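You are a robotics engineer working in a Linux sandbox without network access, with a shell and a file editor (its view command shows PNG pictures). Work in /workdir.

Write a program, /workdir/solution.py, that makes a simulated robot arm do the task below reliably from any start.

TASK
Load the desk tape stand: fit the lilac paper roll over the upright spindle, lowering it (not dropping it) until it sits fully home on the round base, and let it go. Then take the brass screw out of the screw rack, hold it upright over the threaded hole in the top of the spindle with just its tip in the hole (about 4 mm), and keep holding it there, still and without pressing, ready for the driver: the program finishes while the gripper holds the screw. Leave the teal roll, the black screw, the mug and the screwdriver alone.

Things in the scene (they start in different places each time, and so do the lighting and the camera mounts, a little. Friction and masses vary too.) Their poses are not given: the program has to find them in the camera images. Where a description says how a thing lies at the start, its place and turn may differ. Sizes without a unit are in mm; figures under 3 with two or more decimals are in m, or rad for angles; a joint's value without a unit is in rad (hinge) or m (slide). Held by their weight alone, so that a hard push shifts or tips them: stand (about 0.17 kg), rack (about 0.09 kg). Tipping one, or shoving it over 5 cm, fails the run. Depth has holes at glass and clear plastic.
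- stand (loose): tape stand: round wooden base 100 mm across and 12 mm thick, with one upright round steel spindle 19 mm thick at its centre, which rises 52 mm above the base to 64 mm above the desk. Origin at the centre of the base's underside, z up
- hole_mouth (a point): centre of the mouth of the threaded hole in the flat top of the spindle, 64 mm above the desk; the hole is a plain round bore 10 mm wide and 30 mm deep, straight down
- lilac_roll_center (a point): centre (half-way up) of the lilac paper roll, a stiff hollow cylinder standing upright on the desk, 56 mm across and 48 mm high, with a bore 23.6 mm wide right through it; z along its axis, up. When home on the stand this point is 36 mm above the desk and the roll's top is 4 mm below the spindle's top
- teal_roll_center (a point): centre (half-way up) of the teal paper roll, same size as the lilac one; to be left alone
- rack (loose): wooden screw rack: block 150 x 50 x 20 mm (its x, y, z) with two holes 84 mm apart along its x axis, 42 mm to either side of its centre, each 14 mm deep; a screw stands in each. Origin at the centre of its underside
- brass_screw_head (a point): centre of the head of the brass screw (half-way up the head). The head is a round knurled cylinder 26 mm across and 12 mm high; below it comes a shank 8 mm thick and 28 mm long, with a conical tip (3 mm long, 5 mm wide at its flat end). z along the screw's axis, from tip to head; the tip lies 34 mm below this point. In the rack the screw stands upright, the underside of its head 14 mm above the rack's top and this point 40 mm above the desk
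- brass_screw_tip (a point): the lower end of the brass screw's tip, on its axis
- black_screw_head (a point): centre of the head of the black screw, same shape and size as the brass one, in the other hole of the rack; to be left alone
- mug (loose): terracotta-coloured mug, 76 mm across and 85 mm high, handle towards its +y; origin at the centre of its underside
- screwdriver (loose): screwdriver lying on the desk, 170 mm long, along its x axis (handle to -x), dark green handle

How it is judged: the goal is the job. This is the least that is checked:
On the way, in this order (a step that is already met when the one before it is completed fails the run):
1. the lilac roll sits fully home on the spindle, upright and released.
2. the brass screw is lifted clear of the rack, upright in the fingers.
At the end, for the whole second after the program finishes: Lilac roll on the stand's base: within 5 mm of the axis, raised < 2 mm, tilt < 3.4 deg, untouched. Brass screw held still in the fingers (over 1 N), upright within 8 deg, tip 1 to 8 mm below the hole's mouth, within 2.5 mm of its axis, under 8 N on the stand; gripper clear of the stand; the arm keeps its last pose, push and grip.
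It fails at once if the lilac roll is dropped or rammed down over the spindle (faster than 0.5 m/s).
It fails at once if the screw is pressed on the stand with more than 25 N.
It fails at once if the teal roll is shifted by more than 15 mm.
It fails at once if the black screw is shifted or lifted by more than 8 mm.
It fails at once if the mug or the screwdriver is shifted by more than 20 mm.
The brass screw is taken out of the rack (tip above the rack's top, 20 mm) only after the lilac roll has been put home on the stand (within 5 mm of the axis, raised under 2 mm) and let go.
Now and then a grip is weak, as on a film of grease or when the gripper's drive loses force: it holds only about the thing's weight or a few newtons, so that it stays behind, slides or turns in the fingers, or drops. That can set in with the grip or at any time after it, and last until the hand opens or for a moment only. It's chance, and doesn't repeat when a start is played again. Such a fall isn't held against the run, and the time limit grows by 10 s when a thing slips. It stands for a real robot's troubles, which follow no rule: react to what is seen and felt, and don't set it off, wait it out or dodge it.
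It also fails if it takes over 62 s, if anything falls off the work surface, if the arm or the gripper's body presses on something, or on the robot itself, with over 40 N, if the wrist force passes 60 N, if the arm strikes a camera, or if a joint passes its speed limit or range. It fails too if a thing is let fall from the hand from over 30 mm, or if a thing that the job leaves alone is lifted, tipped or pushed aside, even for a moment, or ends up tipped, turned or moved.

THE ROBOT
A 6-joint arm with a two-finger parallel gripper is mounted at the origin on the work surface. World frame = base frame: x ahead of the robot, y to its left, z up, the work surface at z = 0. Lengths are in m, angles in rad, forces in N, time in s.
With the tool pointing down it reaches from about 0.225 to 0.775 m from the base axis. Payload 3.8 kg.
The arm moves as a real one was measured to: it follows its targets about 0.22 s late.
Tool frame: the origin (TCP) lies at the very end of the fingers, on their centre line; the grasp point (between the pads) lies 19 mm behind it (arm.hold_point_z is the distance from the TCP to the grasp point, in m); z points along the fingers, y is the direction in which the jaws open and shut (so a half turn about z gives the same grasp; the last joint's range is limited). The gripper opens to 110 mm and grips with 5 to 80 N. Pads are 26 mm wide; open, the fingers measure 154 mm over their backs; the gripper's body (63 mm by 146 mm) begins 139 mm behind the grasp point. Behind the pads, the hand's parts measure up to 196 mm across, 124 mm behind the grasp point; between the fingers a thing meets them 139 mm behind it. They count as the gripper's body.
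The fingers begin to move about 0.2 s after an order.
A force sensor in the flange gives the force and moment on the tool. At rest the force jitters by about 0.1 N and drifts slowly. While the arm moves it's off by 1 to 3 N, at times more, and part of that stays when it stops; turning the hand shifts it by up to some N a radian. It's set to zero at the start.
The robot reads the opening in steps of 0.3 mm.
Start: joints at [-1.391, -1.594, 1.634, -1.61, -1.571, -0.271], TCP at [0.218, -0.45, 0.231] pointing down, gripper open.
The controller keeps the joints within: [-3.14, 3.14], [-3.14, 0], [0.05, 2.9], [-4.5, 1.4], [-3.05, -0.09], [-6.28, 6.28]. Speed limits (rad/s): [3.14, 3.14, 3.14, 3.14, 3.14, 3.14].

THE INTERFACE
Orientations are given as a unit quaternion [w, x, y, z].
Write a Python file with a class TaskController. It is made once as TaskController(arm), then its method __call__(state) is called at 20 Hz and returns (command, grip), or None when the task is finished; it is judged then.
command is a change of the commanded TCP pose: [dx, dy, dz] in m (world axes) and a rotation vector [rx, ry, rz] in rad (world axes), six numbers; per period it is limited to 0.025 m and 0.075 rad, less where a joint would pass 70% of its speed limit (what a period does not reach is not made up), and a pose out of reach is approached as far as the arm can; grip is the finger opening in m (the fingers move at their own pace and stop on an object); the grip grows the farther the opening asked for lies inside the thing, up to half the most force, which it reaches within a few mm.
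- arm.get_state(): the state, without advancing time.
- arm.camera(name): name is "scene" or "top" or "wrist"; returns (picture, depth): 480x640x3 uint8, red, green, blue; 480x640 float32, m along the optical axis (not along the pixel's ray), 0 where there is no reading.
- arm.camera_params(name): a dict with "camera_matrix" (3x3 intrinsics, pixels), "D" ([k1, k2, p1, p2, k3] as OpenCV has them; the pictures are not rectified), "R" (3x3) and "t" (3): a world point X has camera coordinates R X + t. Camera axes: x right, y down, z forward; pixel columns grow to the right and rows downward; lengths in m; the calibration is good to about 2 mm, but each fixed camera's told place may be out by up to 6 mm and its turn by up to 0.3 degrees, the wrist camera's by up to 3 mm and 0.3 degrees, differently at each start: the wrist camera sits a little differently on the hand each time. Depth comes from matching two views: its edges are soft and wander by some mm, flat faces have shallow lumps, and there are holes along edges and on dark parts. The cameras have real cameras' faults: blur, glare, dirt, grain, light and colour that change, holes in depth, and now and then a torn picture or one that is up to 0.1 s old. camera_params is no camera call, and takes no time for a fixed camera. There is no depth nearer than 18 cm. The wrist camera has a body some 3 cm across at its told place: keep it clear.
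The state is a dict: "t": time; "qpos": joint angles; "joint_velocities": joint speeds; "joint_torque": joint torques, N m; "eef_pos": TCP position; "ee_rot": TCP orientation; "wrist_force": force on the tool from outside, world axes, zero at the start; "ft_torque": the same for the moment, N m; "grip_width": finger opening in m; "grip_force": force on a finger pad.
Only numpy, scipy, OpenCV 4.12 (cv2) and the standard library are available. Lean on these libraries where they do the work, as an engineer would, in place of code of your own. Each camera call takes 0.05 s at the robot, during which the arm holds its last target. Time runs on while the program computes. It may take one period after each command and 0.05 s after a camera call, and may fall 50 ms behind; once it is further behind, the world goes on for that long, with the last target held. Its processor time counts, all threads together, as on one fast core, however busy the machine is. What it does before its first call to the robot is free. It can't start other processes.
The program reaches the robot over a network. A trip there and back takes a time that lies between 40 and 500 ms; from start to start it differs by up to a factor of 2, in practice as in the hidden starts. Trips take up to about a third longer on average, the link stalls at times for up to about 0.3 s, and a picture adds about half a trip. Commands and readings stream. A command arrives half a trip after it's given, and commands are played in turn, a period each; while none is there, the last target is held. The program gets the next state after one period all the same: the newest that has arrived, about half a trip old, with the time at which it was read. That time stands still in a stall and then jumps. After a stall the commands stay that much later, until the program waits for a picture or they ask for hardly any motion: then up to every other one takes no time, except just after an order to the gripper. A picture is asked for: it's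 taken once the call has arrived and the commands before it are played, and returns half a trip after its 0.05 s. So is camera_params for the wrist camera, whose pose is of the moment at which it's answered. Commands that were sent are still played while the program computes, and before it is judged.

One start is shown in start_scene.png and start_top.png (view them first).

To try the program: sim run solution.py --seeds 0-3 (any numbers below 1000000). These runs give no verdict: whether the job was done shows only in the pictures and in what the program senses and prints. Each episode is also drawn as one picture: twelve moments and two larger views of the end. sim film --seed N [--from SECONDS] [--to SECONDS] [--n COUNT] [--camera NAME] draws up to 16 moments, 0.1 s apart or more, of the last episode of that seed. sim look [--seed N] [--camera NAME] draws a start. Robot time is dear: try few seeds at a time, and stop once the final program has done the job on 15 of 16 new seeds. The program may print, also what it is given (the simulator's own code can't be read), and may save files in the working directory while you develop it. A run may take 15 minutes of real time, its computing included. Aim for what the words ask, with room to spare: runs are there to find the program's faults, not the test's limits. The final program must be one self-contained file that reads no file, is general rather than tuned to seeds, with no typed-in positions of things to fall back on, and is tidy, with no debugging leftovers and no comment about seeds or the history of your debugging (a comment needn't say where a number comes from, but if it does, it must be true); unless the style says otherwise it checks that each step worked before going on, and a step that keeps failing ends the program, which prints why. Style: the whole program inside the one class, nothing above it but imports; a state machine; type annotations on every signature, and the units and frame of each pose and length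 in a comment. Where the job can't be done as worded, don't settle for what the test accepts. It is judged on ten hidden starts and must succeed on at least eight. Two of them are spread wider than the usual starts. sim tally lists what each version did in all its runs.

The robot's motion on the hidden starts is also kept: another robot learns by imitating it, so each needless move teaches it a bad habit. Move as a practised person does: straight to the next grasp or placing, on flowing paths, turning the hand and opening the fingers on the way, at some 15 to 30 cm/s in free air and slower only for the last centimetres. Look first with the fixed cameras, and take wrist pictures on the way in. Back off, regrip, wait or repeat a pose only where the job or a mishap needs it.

View /workdir/start_scene.png

View /workdir/start_top.png

```bash
cd /workdir; ls -la; sim --help; sim run --help; sim look --help; sim film --help; nproc; python3 -c "import sys; print(sys.version)"; pip list 2>/dev/null
```

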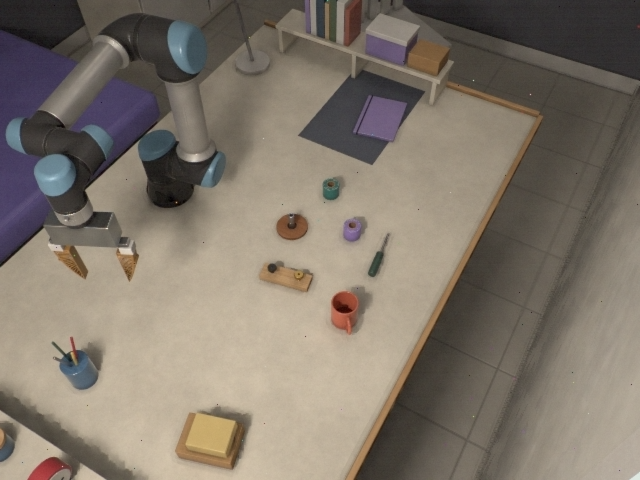

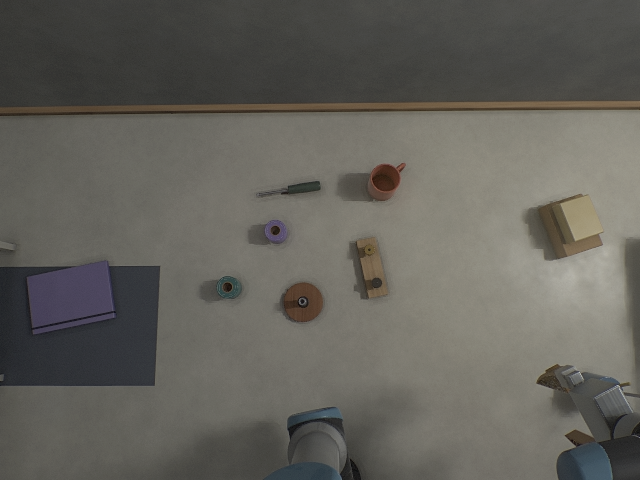

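```text
total 728
drwxr-xr-x  3 agent agent   4096 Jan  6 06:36 .
drwxr-xr-x 23 root  root    4096 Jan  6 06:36 ..
drwxr-xr-x  2 agent agent   4096 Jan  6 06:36 pics
-rw-r--r--  1 agent agent 380137 Jan  1  1970 start_scene.png
-rw-r--r--  1 agent agent 349964 Jan  1  1970 start_top.png
usage: sim [-h] {run,look,film,tally} ...

positional arguments:
  {run,look,film,tally}

options:
  -h, --help            show this help message and exit
usage: sim run [-h] [--seeds SEEDS] [--film] program

positional arguments:
  program

options:
  -h, --help     show this help message and exit
  --seeds SEEDS
  --film
usage: sim look [-h] [--seed SEED] [--camera CAMERA]

options:
  -h, --help       show this help message and exit
  --seed SEED
  --camera CAMERA
usage: sim film [-h] [--seed SEED] [--from START] [--to STOP] [--n N]
                [--camera CAMERA]

options:
  -h, --help       show this help message and exit
  --seed SEED
  --from START
  --to STOP
  --n N
  --camera CAMERA
4
3.13.15 (main, Aug  5 2026, 12:25:43) [GCC 15.3.0]
```

```bash
cd /workdir; for s in 1 2 3 4 5 6; do sim look --seed $s --camera top; done; sim look --seed 1 --camera wrist; ls pics; python3 -c "import numpy, scipy, cv2; print(numpy.__version__, scipy.__version__, cv2.__version__)"; python3 -c "import matplotlib"; sim tally
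```

```text
picture: /workdir/pics/look_1.png
picture: /workdir/pics/look_2.png
picture: /workdir/pics/look_3.png
picture: /workdir/pics/look_4.png
picture: /workdir/pics/look_5.png
picture: /workdir/pics/look_6.png
picture: /workdir/pics/look_7.png
look_1.png
look_2.png
look_3.png
look_4.png
look_5.png
look_6.png
look_7.png
2.3.5 1.16.1 4.12.0
no runs yet
Traceback (most recent call last):
  File "<string>", line 1, in <module>
    import matplotlib
ModuleNotFoundError: No module named 'matplotlib'
```

```bash
cd /workdir; python3 -c "
import cv2,numpy as np
im=[cv2.imread(f'pics/look_{i}.png') for i in range(1,8)]
print([i.shape for i in im])
cv2.imwrite('m.png',np.vstack([np.hstack(im[0:3]),np.hstack(im[3:6])]))"
```

View /workdir/m.png

View /workdir/pics/look_7.png

```text
[(480, 640, 3), (480, 640, 3), (480, 640, 3), (480, 640, 3), (480, 640, 3), (480, 640, 3), (480, 640, 3)]
```

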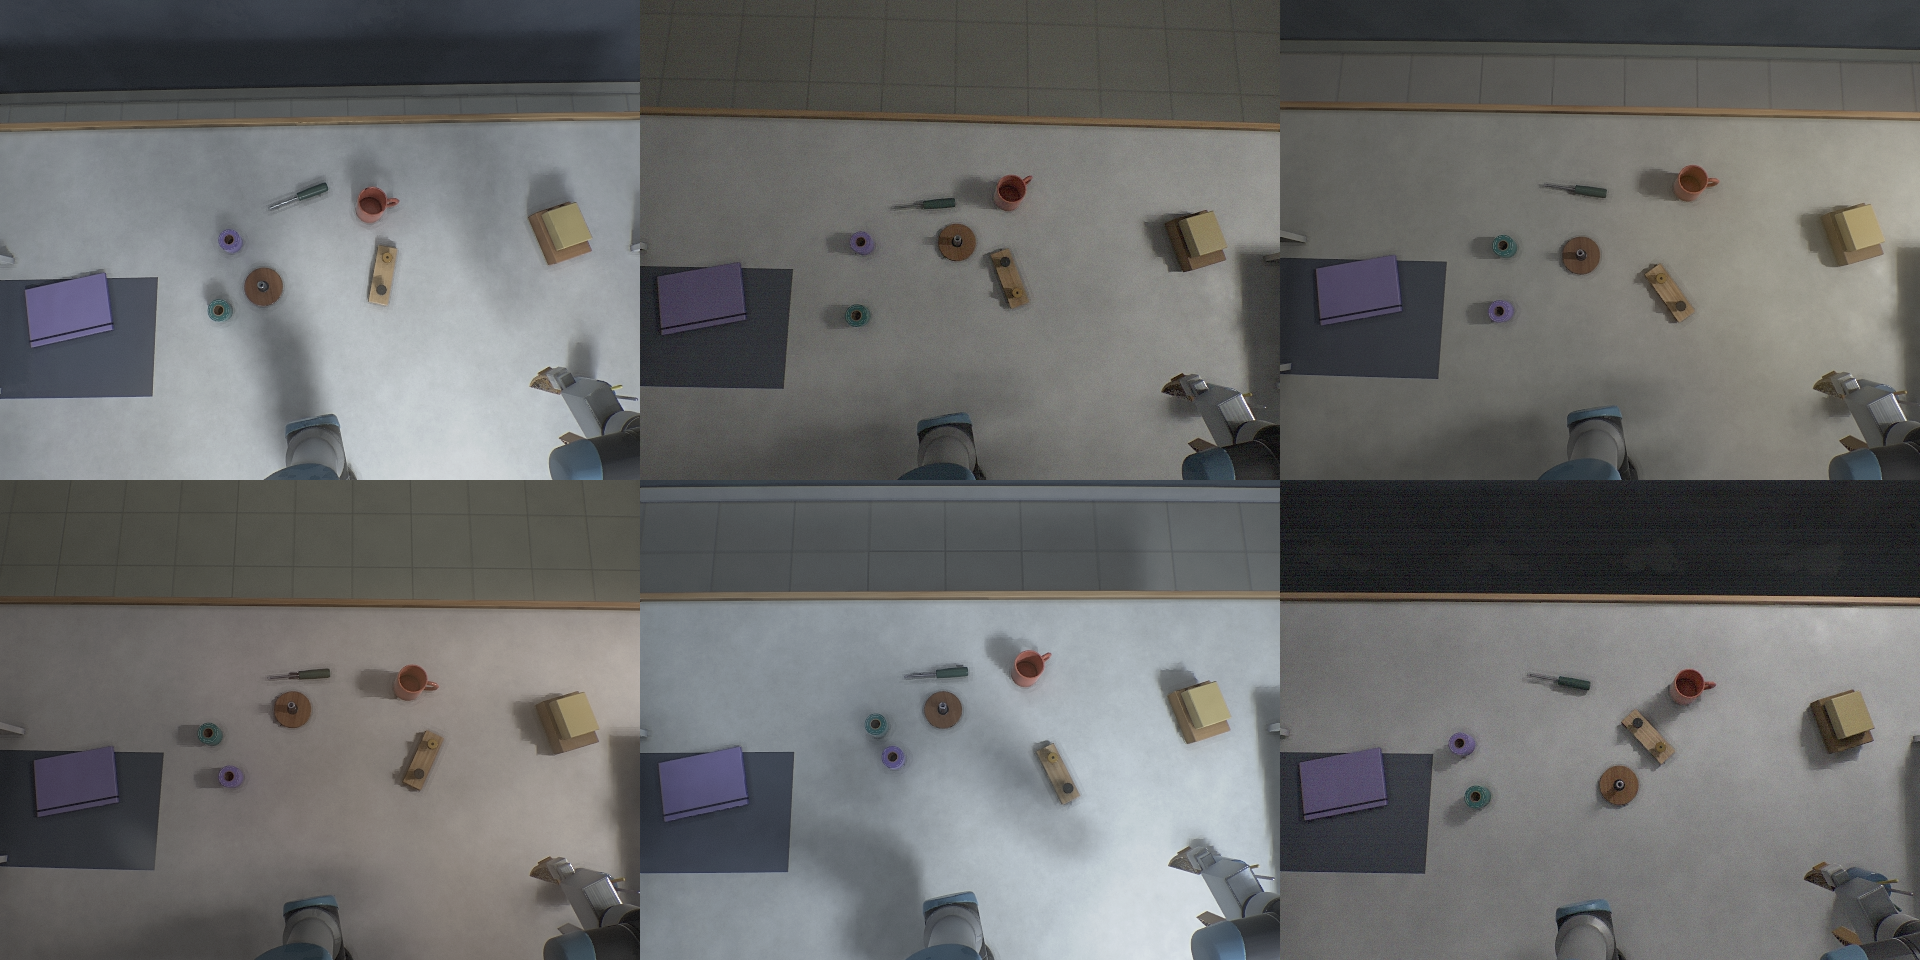

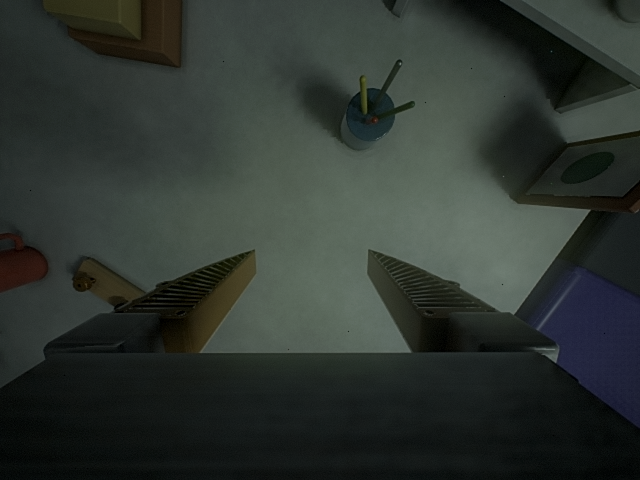

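```bash
cd /workdir; mkdir -p data; cat > probe0.py <<'E'
import numpy as np, pickle, time, os
class TaskController:
    def __init__(self, arm):
        self.arm=arm
        print([a for a in dir(arm) if not a.startswith('_')], arm.hold_point_z)
    def __call__(self, s):
        d={'s':s}
        for n in ('top','scene','wrist'):
            d[n]=(self.arm.camera(n), self.arm.camera_params(n))
            print(n,self.arm.get_state()['t'])
        k=len([f for f in os.listdir('data') if f.startswith('p0_')])
        pickle.dump(d,open(f'data/p0_{time.time():.3f}.pk','wb'))
        print(s)
        for n in ('top','scene','wrist'): print(n,d[n][1])
        return None
E
sim run probe0.py --seeds 1-2; ls data
```

```text
seed 1: ran (1.82 s)
  peaks (forces smoothed over 0.04 s; joint_speed as a share of its limit): {'wrist_N': 0.03, 'joint_speed': 0.0}
  printed:
    ['Unreachable', 'camera', 'camera_params', 'get_state', 'hold_point_z'] 0.0189
    top 0.1167
    scene 0.2583
    wrist 0.4917
    {'t': 0.0, 'qpos': array([-1.391292, -1.594284,  1.633812, -1.610328, -1.570788, -0.271284]), 'joint_velocities': array([-0.00064611,  0.00096575, -0.00341759, -0.00071401,  0.00402575,
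            0.00305684]), 'joint_torque': array([ 5.26217713e-03, -2.34269919e+01, -2.45648465e+01, -2.81860325e+00,
            1.79355640e-03,  5.20866634e-03]), 'eef_pos': array([ 0.2178558 , -0.45004856,  0.2310922 ]), 'ee_rot': array([4.31364994e-06, 5.31189587e-01, 8.47252986e-01, 1.44893460e-06]), 'wrist_force': array([0., 0., 0.]), 'ft_torque': array([0.00621755, 0.0041448 , 0.00234284]), 'grip_force': 0.0, 'grip_width': 0.11043}
    top {'camera_matrix': array([[463.70666667,   0.        , 321.42      ],
           [  0.        , 463.87333333, 239.59333333],
           [  0.        ,   0.        ,   1.        ]]), 'D': array([ 8.700e-03, -5.664e-02, -3.500e-04,  8.000e-05,  3.764e-02]), 'R': array([[-2.01704076e-02, -9.99790759e-01, -3.40494438e-03],
           [-9.81980950e-01,  2.04509225e-02, -1.87870099e-01],
           [ 1.87900423e-01, -4.45825964e-04, -9.82187982e-01]]), 't': array([0.02255712, 0.60278097, 1.11925308])}
    scene {'camera_matrix': array([[606.6,   0. , 328.2],
           [  0. , 606.6, 243.1],
           [  0. ,   0. ,   1. ]]), 'D': array([0.0331, 0.    , 0.    , 0.    , 0.    ]), 'R': array([[ 0.87944469,  0.47597615,  0.00487336],
           [ 0.37998016, -0.69583628, -0.60944807],
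           [-0.28669169,  0.53782765, -0.79281101]]), 't': array([-0.53127795, -0.17678951,  2.00170424])}
    wrist {'camera_matrix': array([[233.87940692,   0.        , 317.79983526],
           [  0.        , 233.33377265, 238.03706755],
           [  0.        ,   0.        ,   1.        ]]), 'D': array([0., 0., 0., 0., 0.]), 'R': array([[-8.99995715e-01, -4.35898741e-01,  5.02135499e-06],
           [-4.25620048e-01,  8.78775887e-01,  2.15871525e-01],
           [-9.41025385e-02,  1.94281310e-01, -9.76421776e-01]]), 't': array([-0.0044803 ,  0.45932771,  0.56536783])}
seed 2: ran (1.82 s)
  peaks (forces smoothed over 0.04 s; joint_speed as a share of its limit): {'wrist_N': 0.03, 'joint_speed': 0.0}
  printed:
    ['Unreachable', 'camera', 'camera_params', 'get_state', 'hold_point_z'] 0.0189
    top 0.2167
    scene 0.3167
    wrist 0.5
    {'t': 0.0, 'qpos': array([-1.391244, -1.594284,  1.633824, -1.610292, -1.570824, -0.27126 ]), 'joint_velocities': array([-0.00110893, -0.00135146,  0.00211183,  0.00077953,  0.00222741,
           -0.00291052]), 'joint_torque': array([ 4.07287197e-03, -2.34319077e+01, -2.45678246e+01, -2.81954262e+00,
           -3.86294082e-03, -4.00171353e-03]), 'eef_pos': array([ 0.21786235, -0.450024  ,  0.2310827 ]), 'ee_rot': array([-2.51591977e-05,  5.31179419e-01,  8.47259360e-01,  7.04858343e-06]), 'wrist_force': array([0., 0., 0.]), 'ft_torque': array([-9.54465003e-05,  9.03274683e-04,  6.81153524e-04]), 'grip_force': 0.0, 'grip_width': 0.11043}
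    top {'camera_matrix': array([[463.70666667,   0.        , 321.42      ],
           [  0.        , 463.87333333, 239.59333333],
           [  0.        ,   0.        ,   1.        ]]), 'D': array([ 8.700e-03, -5.664e-02, -3.500e-04,  8.000e-05,  3.764e-02]), 'R': array([[ 0.01195275, -0.99954276,  0.02777404],
           [-0.98293575, -0.01684403, -0.18317637],
           [ 0.18356044, -0.02511064, -0.98268765]]), 't': array([-0.0113863 ,  0.61046602,  1.1268872 ])}
    scene {'camera_matrix': array([[606.6,   0. , 328.2],
           [  0. , 606.6, 243.1],
           [  0. ,   0. ,   1. ]]), 'D': array([0.0331, 0.    , 0.    , 0.    , 0.    ]), 'R': array([[ 0.88130067,  0.47228129, -0.01610929],
           [ 0.37333288, -0.71674772, -0.58897816],
           [-0.28970966,  0.51305272, -0.80798838]]), 't': array([-0.53380031, -0.19020948,  2.01006693])}
    wrist {'camera_matrix': array([[233.87940692,   0.        , 317.79983526],
           [  0.        , 233.33377265, 238.03706755],
           [  0.        ,   0.        ,   1.        ]]), 'D': array([0., 0., 0., 0., 0.]), 'R': array([[-8.99995715e-01, -4.35898741e-01,  5.02135499e-06],
           [-4.25620048e-01,  8.78775887e-01,  2.15871525e-01],
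           [-9.41025385e-02,  1.94281310e-01, -9.76421776e-01]]), 't': array([-0.00448272,  0.45932787,  0.56536851])}
2 run
p0_1799217510.581.pk
p0_1799217510.657.pk
```

```bash
cd /workdir; cat > an0.py <<'E'
import pickle,glob,numpy as np,cv2
from scipy.spatial.transform import Rotation as Rot
np.set_printoptions(precision=4,suppress=True)
def cloud(depth,p):
    u,v=np.meshgrid(np.arange(640.),np.arange(480.))
    n=cv2.undistortPoints(np.stack([u,v],-1).reshape(-1,1,2),p['camera_matrix'],p['D']).reshape(480,640,2)
    c=np.dstack([n*depth[...,None],depth])
    return (c-p['t'])@p['R']
if __name__=='__main__':
  rows=[]
  for f in sorted(glob.glob('data/p0_*')):
    d=pickle.load(open(f,'rb'))
    s=d['s'];Rt=Rot.from_quat(s['ee_rot'],scalar_first=True).as_matrix()
    p=d['wrist'][1]
    print('cam in tool',Rt.T@(-p['R'].T@p['t']-s['eef_pos']),'\n',Rt.T@p['R'].T, Rt)
    r=[]
    for n in ('top','scene','wrist'):
        (im,de),p=d[n]
        print(n,-p['R'].T@p['t'])
        X=cloud(de,p)
        h=cv2.applyColorMap(np.clip((X[...,2]+.01)/.1*255,0,255).astype(np.uint8),cv2.COLORMAP_TURBO);h[de==0]=0
        if n=='top':
            cv2.imwrite('t%d.png'%len(rows),cv2.resize(np.vstack([im[150:350,170:450,::-1],h[150:350,170:450]]),None,fx=3.5,fy=3.5,interpolation=cv2.INTER_NEAREST))
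        r.append(h)
    rows.append(np.hstack(r))
  cv2.imwrite('m.png',np.vstack(rows))
E
python3 an0.py
```

View /workdir/m.png

View /workdir/t1.png

```text
cam in tool [-0.0705 -0.0044 -0.2218] 
 [[-0.0002  0.9764  0.2159]
 [-1.     -0.0002 -0.0001]
 [-0.     -0.2159  0.9764]] [[-0.4357  0.9001  0.    ]
 [ 0.9001  0.4357 -0.    ]
 [-0.      0.     -1.    ]]
top [0.3821 0.0107 1.2126]
scene [ 1.1083 -0.9467  1.4818]
wrist [ 0.2447 -0.5154  0.4529]
cam in tool [-0.0705 -0.0044 -0.2218] 
 [[-0.0002  0.9764  0.2158]
 [-1.     -0.0002 -0.    ]
 [ 0.     -0.2158  0.9764]] [[-0.4357  0.9001 -0.    ]
 [ 0.9001  0.4357  0.    ]
 [ 0.0001 -0.     -1.    ]]
top [0.3933 0.0272 1.2195]
scene [ 1.1238 -0.9155  1.5035]
wrist [ 0.2447 -0.5154  0.4529]
```

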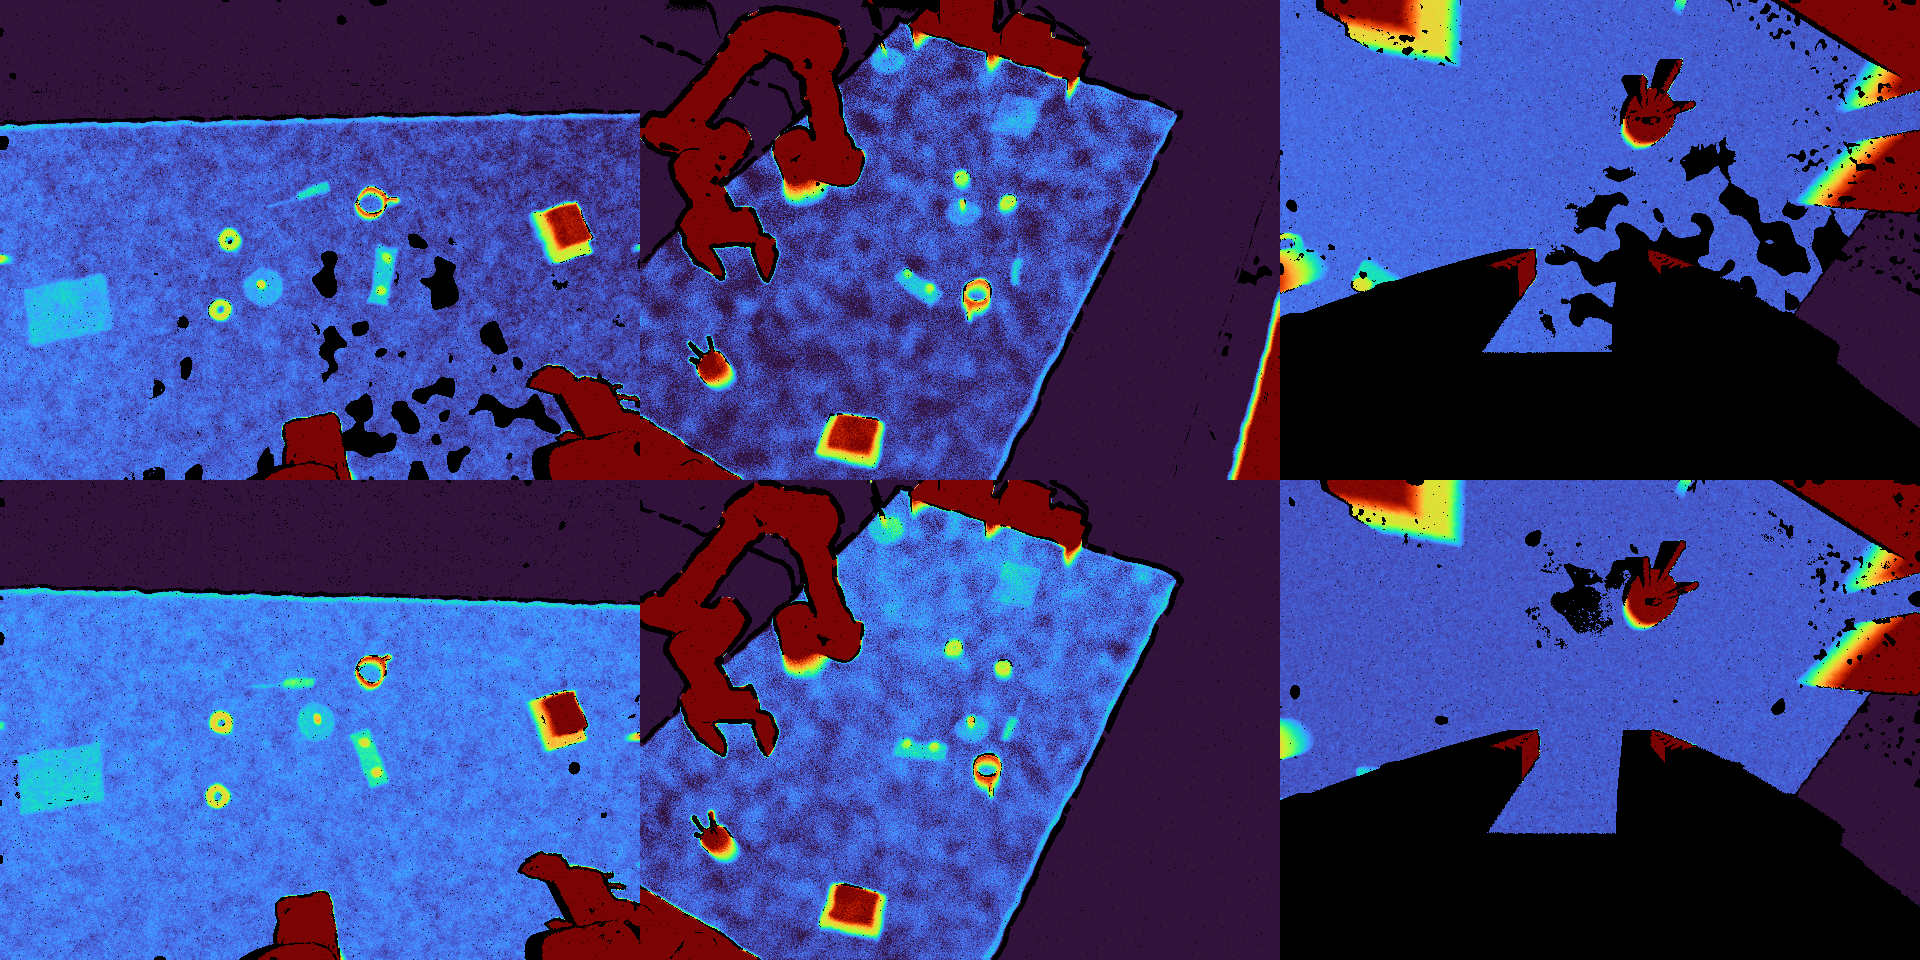

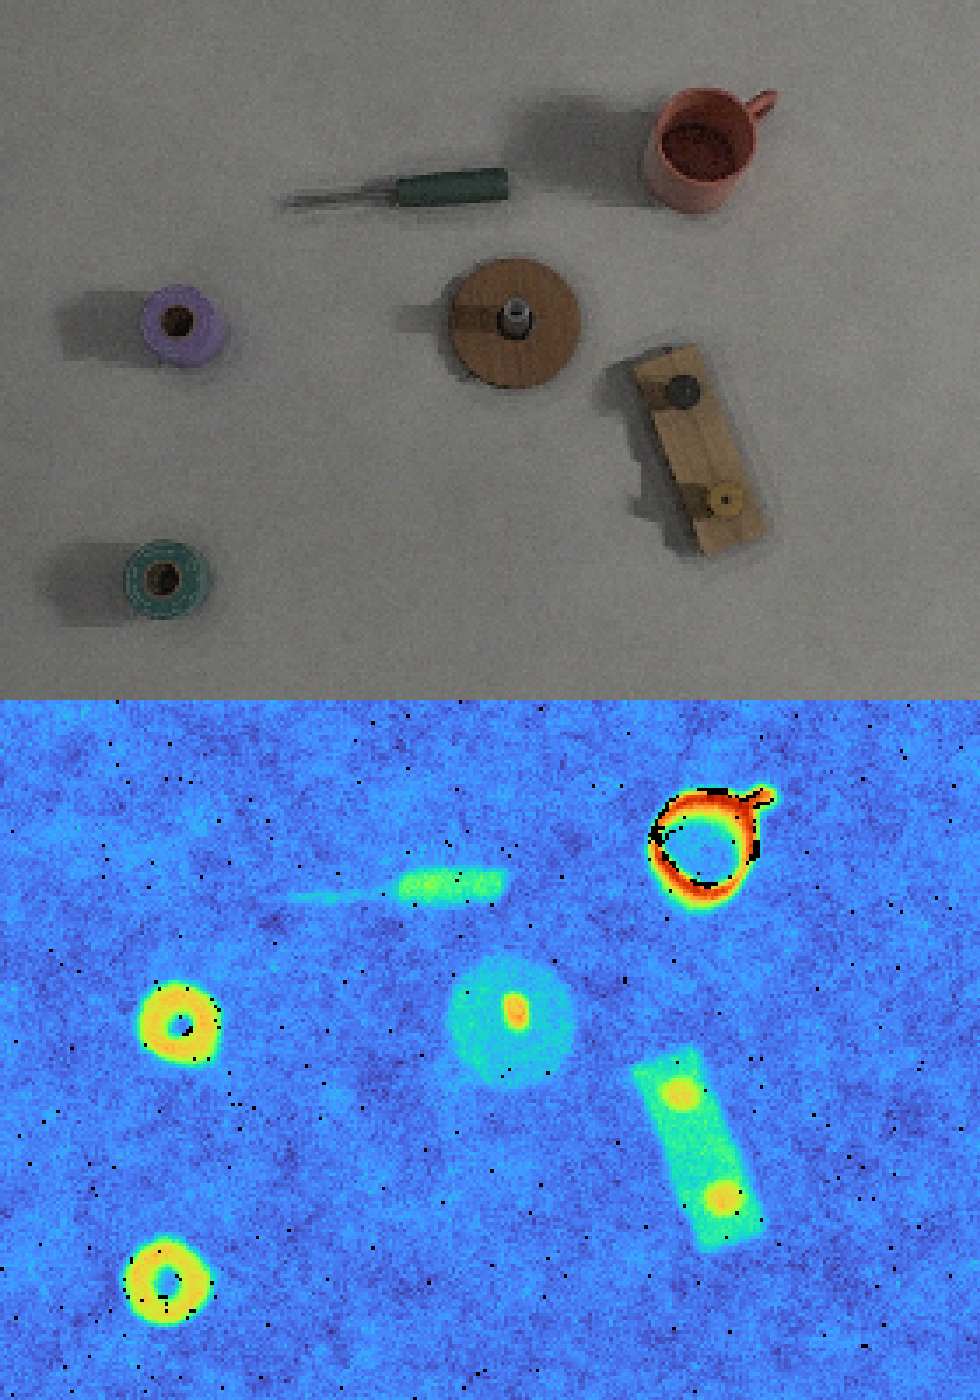

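```bash
cd /workdir; cat > an1.py <<'E'
import pickle,glob,numpy as np,cv2
from an0 import cloud
for f in sorted(glob.glob('data/p0_*')):
    d=pickle.load(open(f,'rb'))
    (im,de),p=d['top']
    X=cloud(de,p)
    desk=(abs(X[...,2])<.012)&(de>0)&(X[...,0]>.25)&(X[...,0]<.8)&(abs(X[...,1])<.4)
    w=np.median(im[desk],0);print('white',w,np.median(X[desk][:,2]),X[desk][:,2].std())
    L=np.log((cv2.GaussianBlur(im.astype(np.float32),(0,0),.8)+3)/(w+3))
    pts={'581':dict(lilac=(222,240),teal=(211,310),stand=(275,290),rack=(383,274),brass=(389,257),black=(381,290),mug=(372,219),mugin=(370,203),sd=(312,190),book=(548,250),note=(565,225),nb=(70,310),mat=(80,370),shadow=(290,370)),
     '657':dict(lilac=(228,243),teal=(209,315),stand=(327,245),rack=(369,278),brass=(379,292),black=(365,262),mug=(369,207),mugin=(370,192),sd=(300,204),book=(545,262),note=(565,232),nb=(60,300),mat=(80,370),shadow=(335,190))}[f[-6:-3]]
    for k,(u,v) in pts.items():
        l=L[v,u];print(k,im[v,u],'R-B %.2f  G-(R+B)/2 %.2f lum %.2f'%(l[0]-l[2],l[1]-(l[0]+l[2])/2,l.mean()),X[v,u])
E
python3 an1.py
```

```text
white [154. 159. 162.] -9.467408635145091e-05 0.0033547984507415513
lilac [ 96  88 130] R-B -0.23  G-(R+B)/2 -0.23 lum -0.44 [0.6095 0.265  0.0458]
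teal [67 97 98] R-B -0.23  G-(R+B)/2 0.13 lum -0.50 [0.4325 0.2887 0.0462]
stand [95 72 59] R-B 0.50  G-(R+B)/2 -0.04 lum -0.73 [0.4815 0.1324 0.015 ]
rack [161 143 114] R-B 0.39  G-(R+B)/2 0.04 lum -0.13 [ 0.5172 -0.1476  0.0142]
brass [139 117  82] R-B 0.60  G-(R+B)/2 0.09 lum -0.43 [ 0.5572 -0.1612  0.0423]
black [84 83 79] R-B 0.11  G-(R+B)/2 0.01 lum -0.69 [ 0.4733 -0.1363  0.0486]
mug [149 112 106] R-B 0.38  G-(R+B)/2 -0.12 lum -0.27 [ 0.6615 -0.1238  0.0254]
mugin [77 42 37] R-B 0.73  G-(R+B)/2 -0.22 lum -1.12 [ 0.7112 -0.1228  0.0028]
sd [62 76 73] R-B -0.11  G-(R+B)/2 0.11 lum -0.84 [0.7434 0.0325 0.0274]
book [109  89  70] R-B 0.47  G-(R+B)/2 0.01 lum -0.58 [ 0.5681 -0.5726  0.0335]
note [152 143 106] R-B 0.40  G-(R+B)/2 0.11 lum -0.19 [ 0.6219 -0.5963  0.0856]
nb [107 102 143] R-B -0.23  G-(R+B)/2 -0.19 lum -0.30 [0.4408 0.6592 0.014 ]
mat [76 82 94] R-B -0.16  G-(R+B)/2 -0.04 lum -0.63 [0.2905 0.6259 0.0069]
shadow [103 107 110] R-B -0.01  G-(R+B)/2 -0.00 lum -0.40 [0.2806 0.0961 0.0025]
white [115. 115. 112.] 0.005336300059808232 0.002906199269870767
lilac [ 88  80 106] R-B -0.22  G-(R+B)/2 -0.21 lum -0.28 [0.5981 0.2345 0.0546]
teal [39 62 60] R-B -0.35  G-(R+B)/2 0.20 lum -0.70 [0.4172 0.2721 0.0556]
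stand [87 65 48] R-B 0.58  G-(R+B)/2 0.01 lum -0.58 [ 0.6039 -0.0184  0.016 ]
rack [114  92  69] R-B 0.48  G-(R+B)/2 0.03 lum -0.27 [ 0.5176 -0.1279  0.0236]
brass [104  87  57] R-B 0.58  G-(R+B)/2 0.10 lum -0.39 [ 0.4799 -0.1495  0.0501]
black [36 37 35] R-B 0.01  G-(R+B)/2 0.02 lum -1.01 [ 0.5553 -0.1143  0.0524]
mug [99 72 66] R-B 0.39  G-(R+B)/2 -0.13 lum -0.42 [ 0.6993 -0.1253  0.0539]
mugin [59 32 27] R-B 0.76  G-(R+B)/2 -0.25 lum -1.16 [ 0.7541 -0.1346  0.0058]
sd [50 63 57] R-B -0.17  G-(R+B)/2 0.15 lum -0.75 [0.71   0.0546 0.0309]
book [63 51 35] R-B 0.52  G-(R+B)/2 0.05 lum -0.83 [ 0.5641 -0.5851  0.0407]
note [141 127  94] R-B 0.36  G-(R+B)/2 0.09 lum 0.05 [ 0.632  -0.6108  0.1008]
nb [70 62 84] R-B -0.20  G-(R+B)/2 -0.20 lum -0.43 [0.4501 0.6581 0.0195]
mat [47 51 52] R-B -0.12  G-(R+B)/2 -0.00 lum -0.78 [0.2779 0.5959 0.0069]
shadow [79 80 79] R-B -0.01  G-(R+B)/2 -0.01 lum -0.38 [ 0.7591 -0.0394  0.0014]
```

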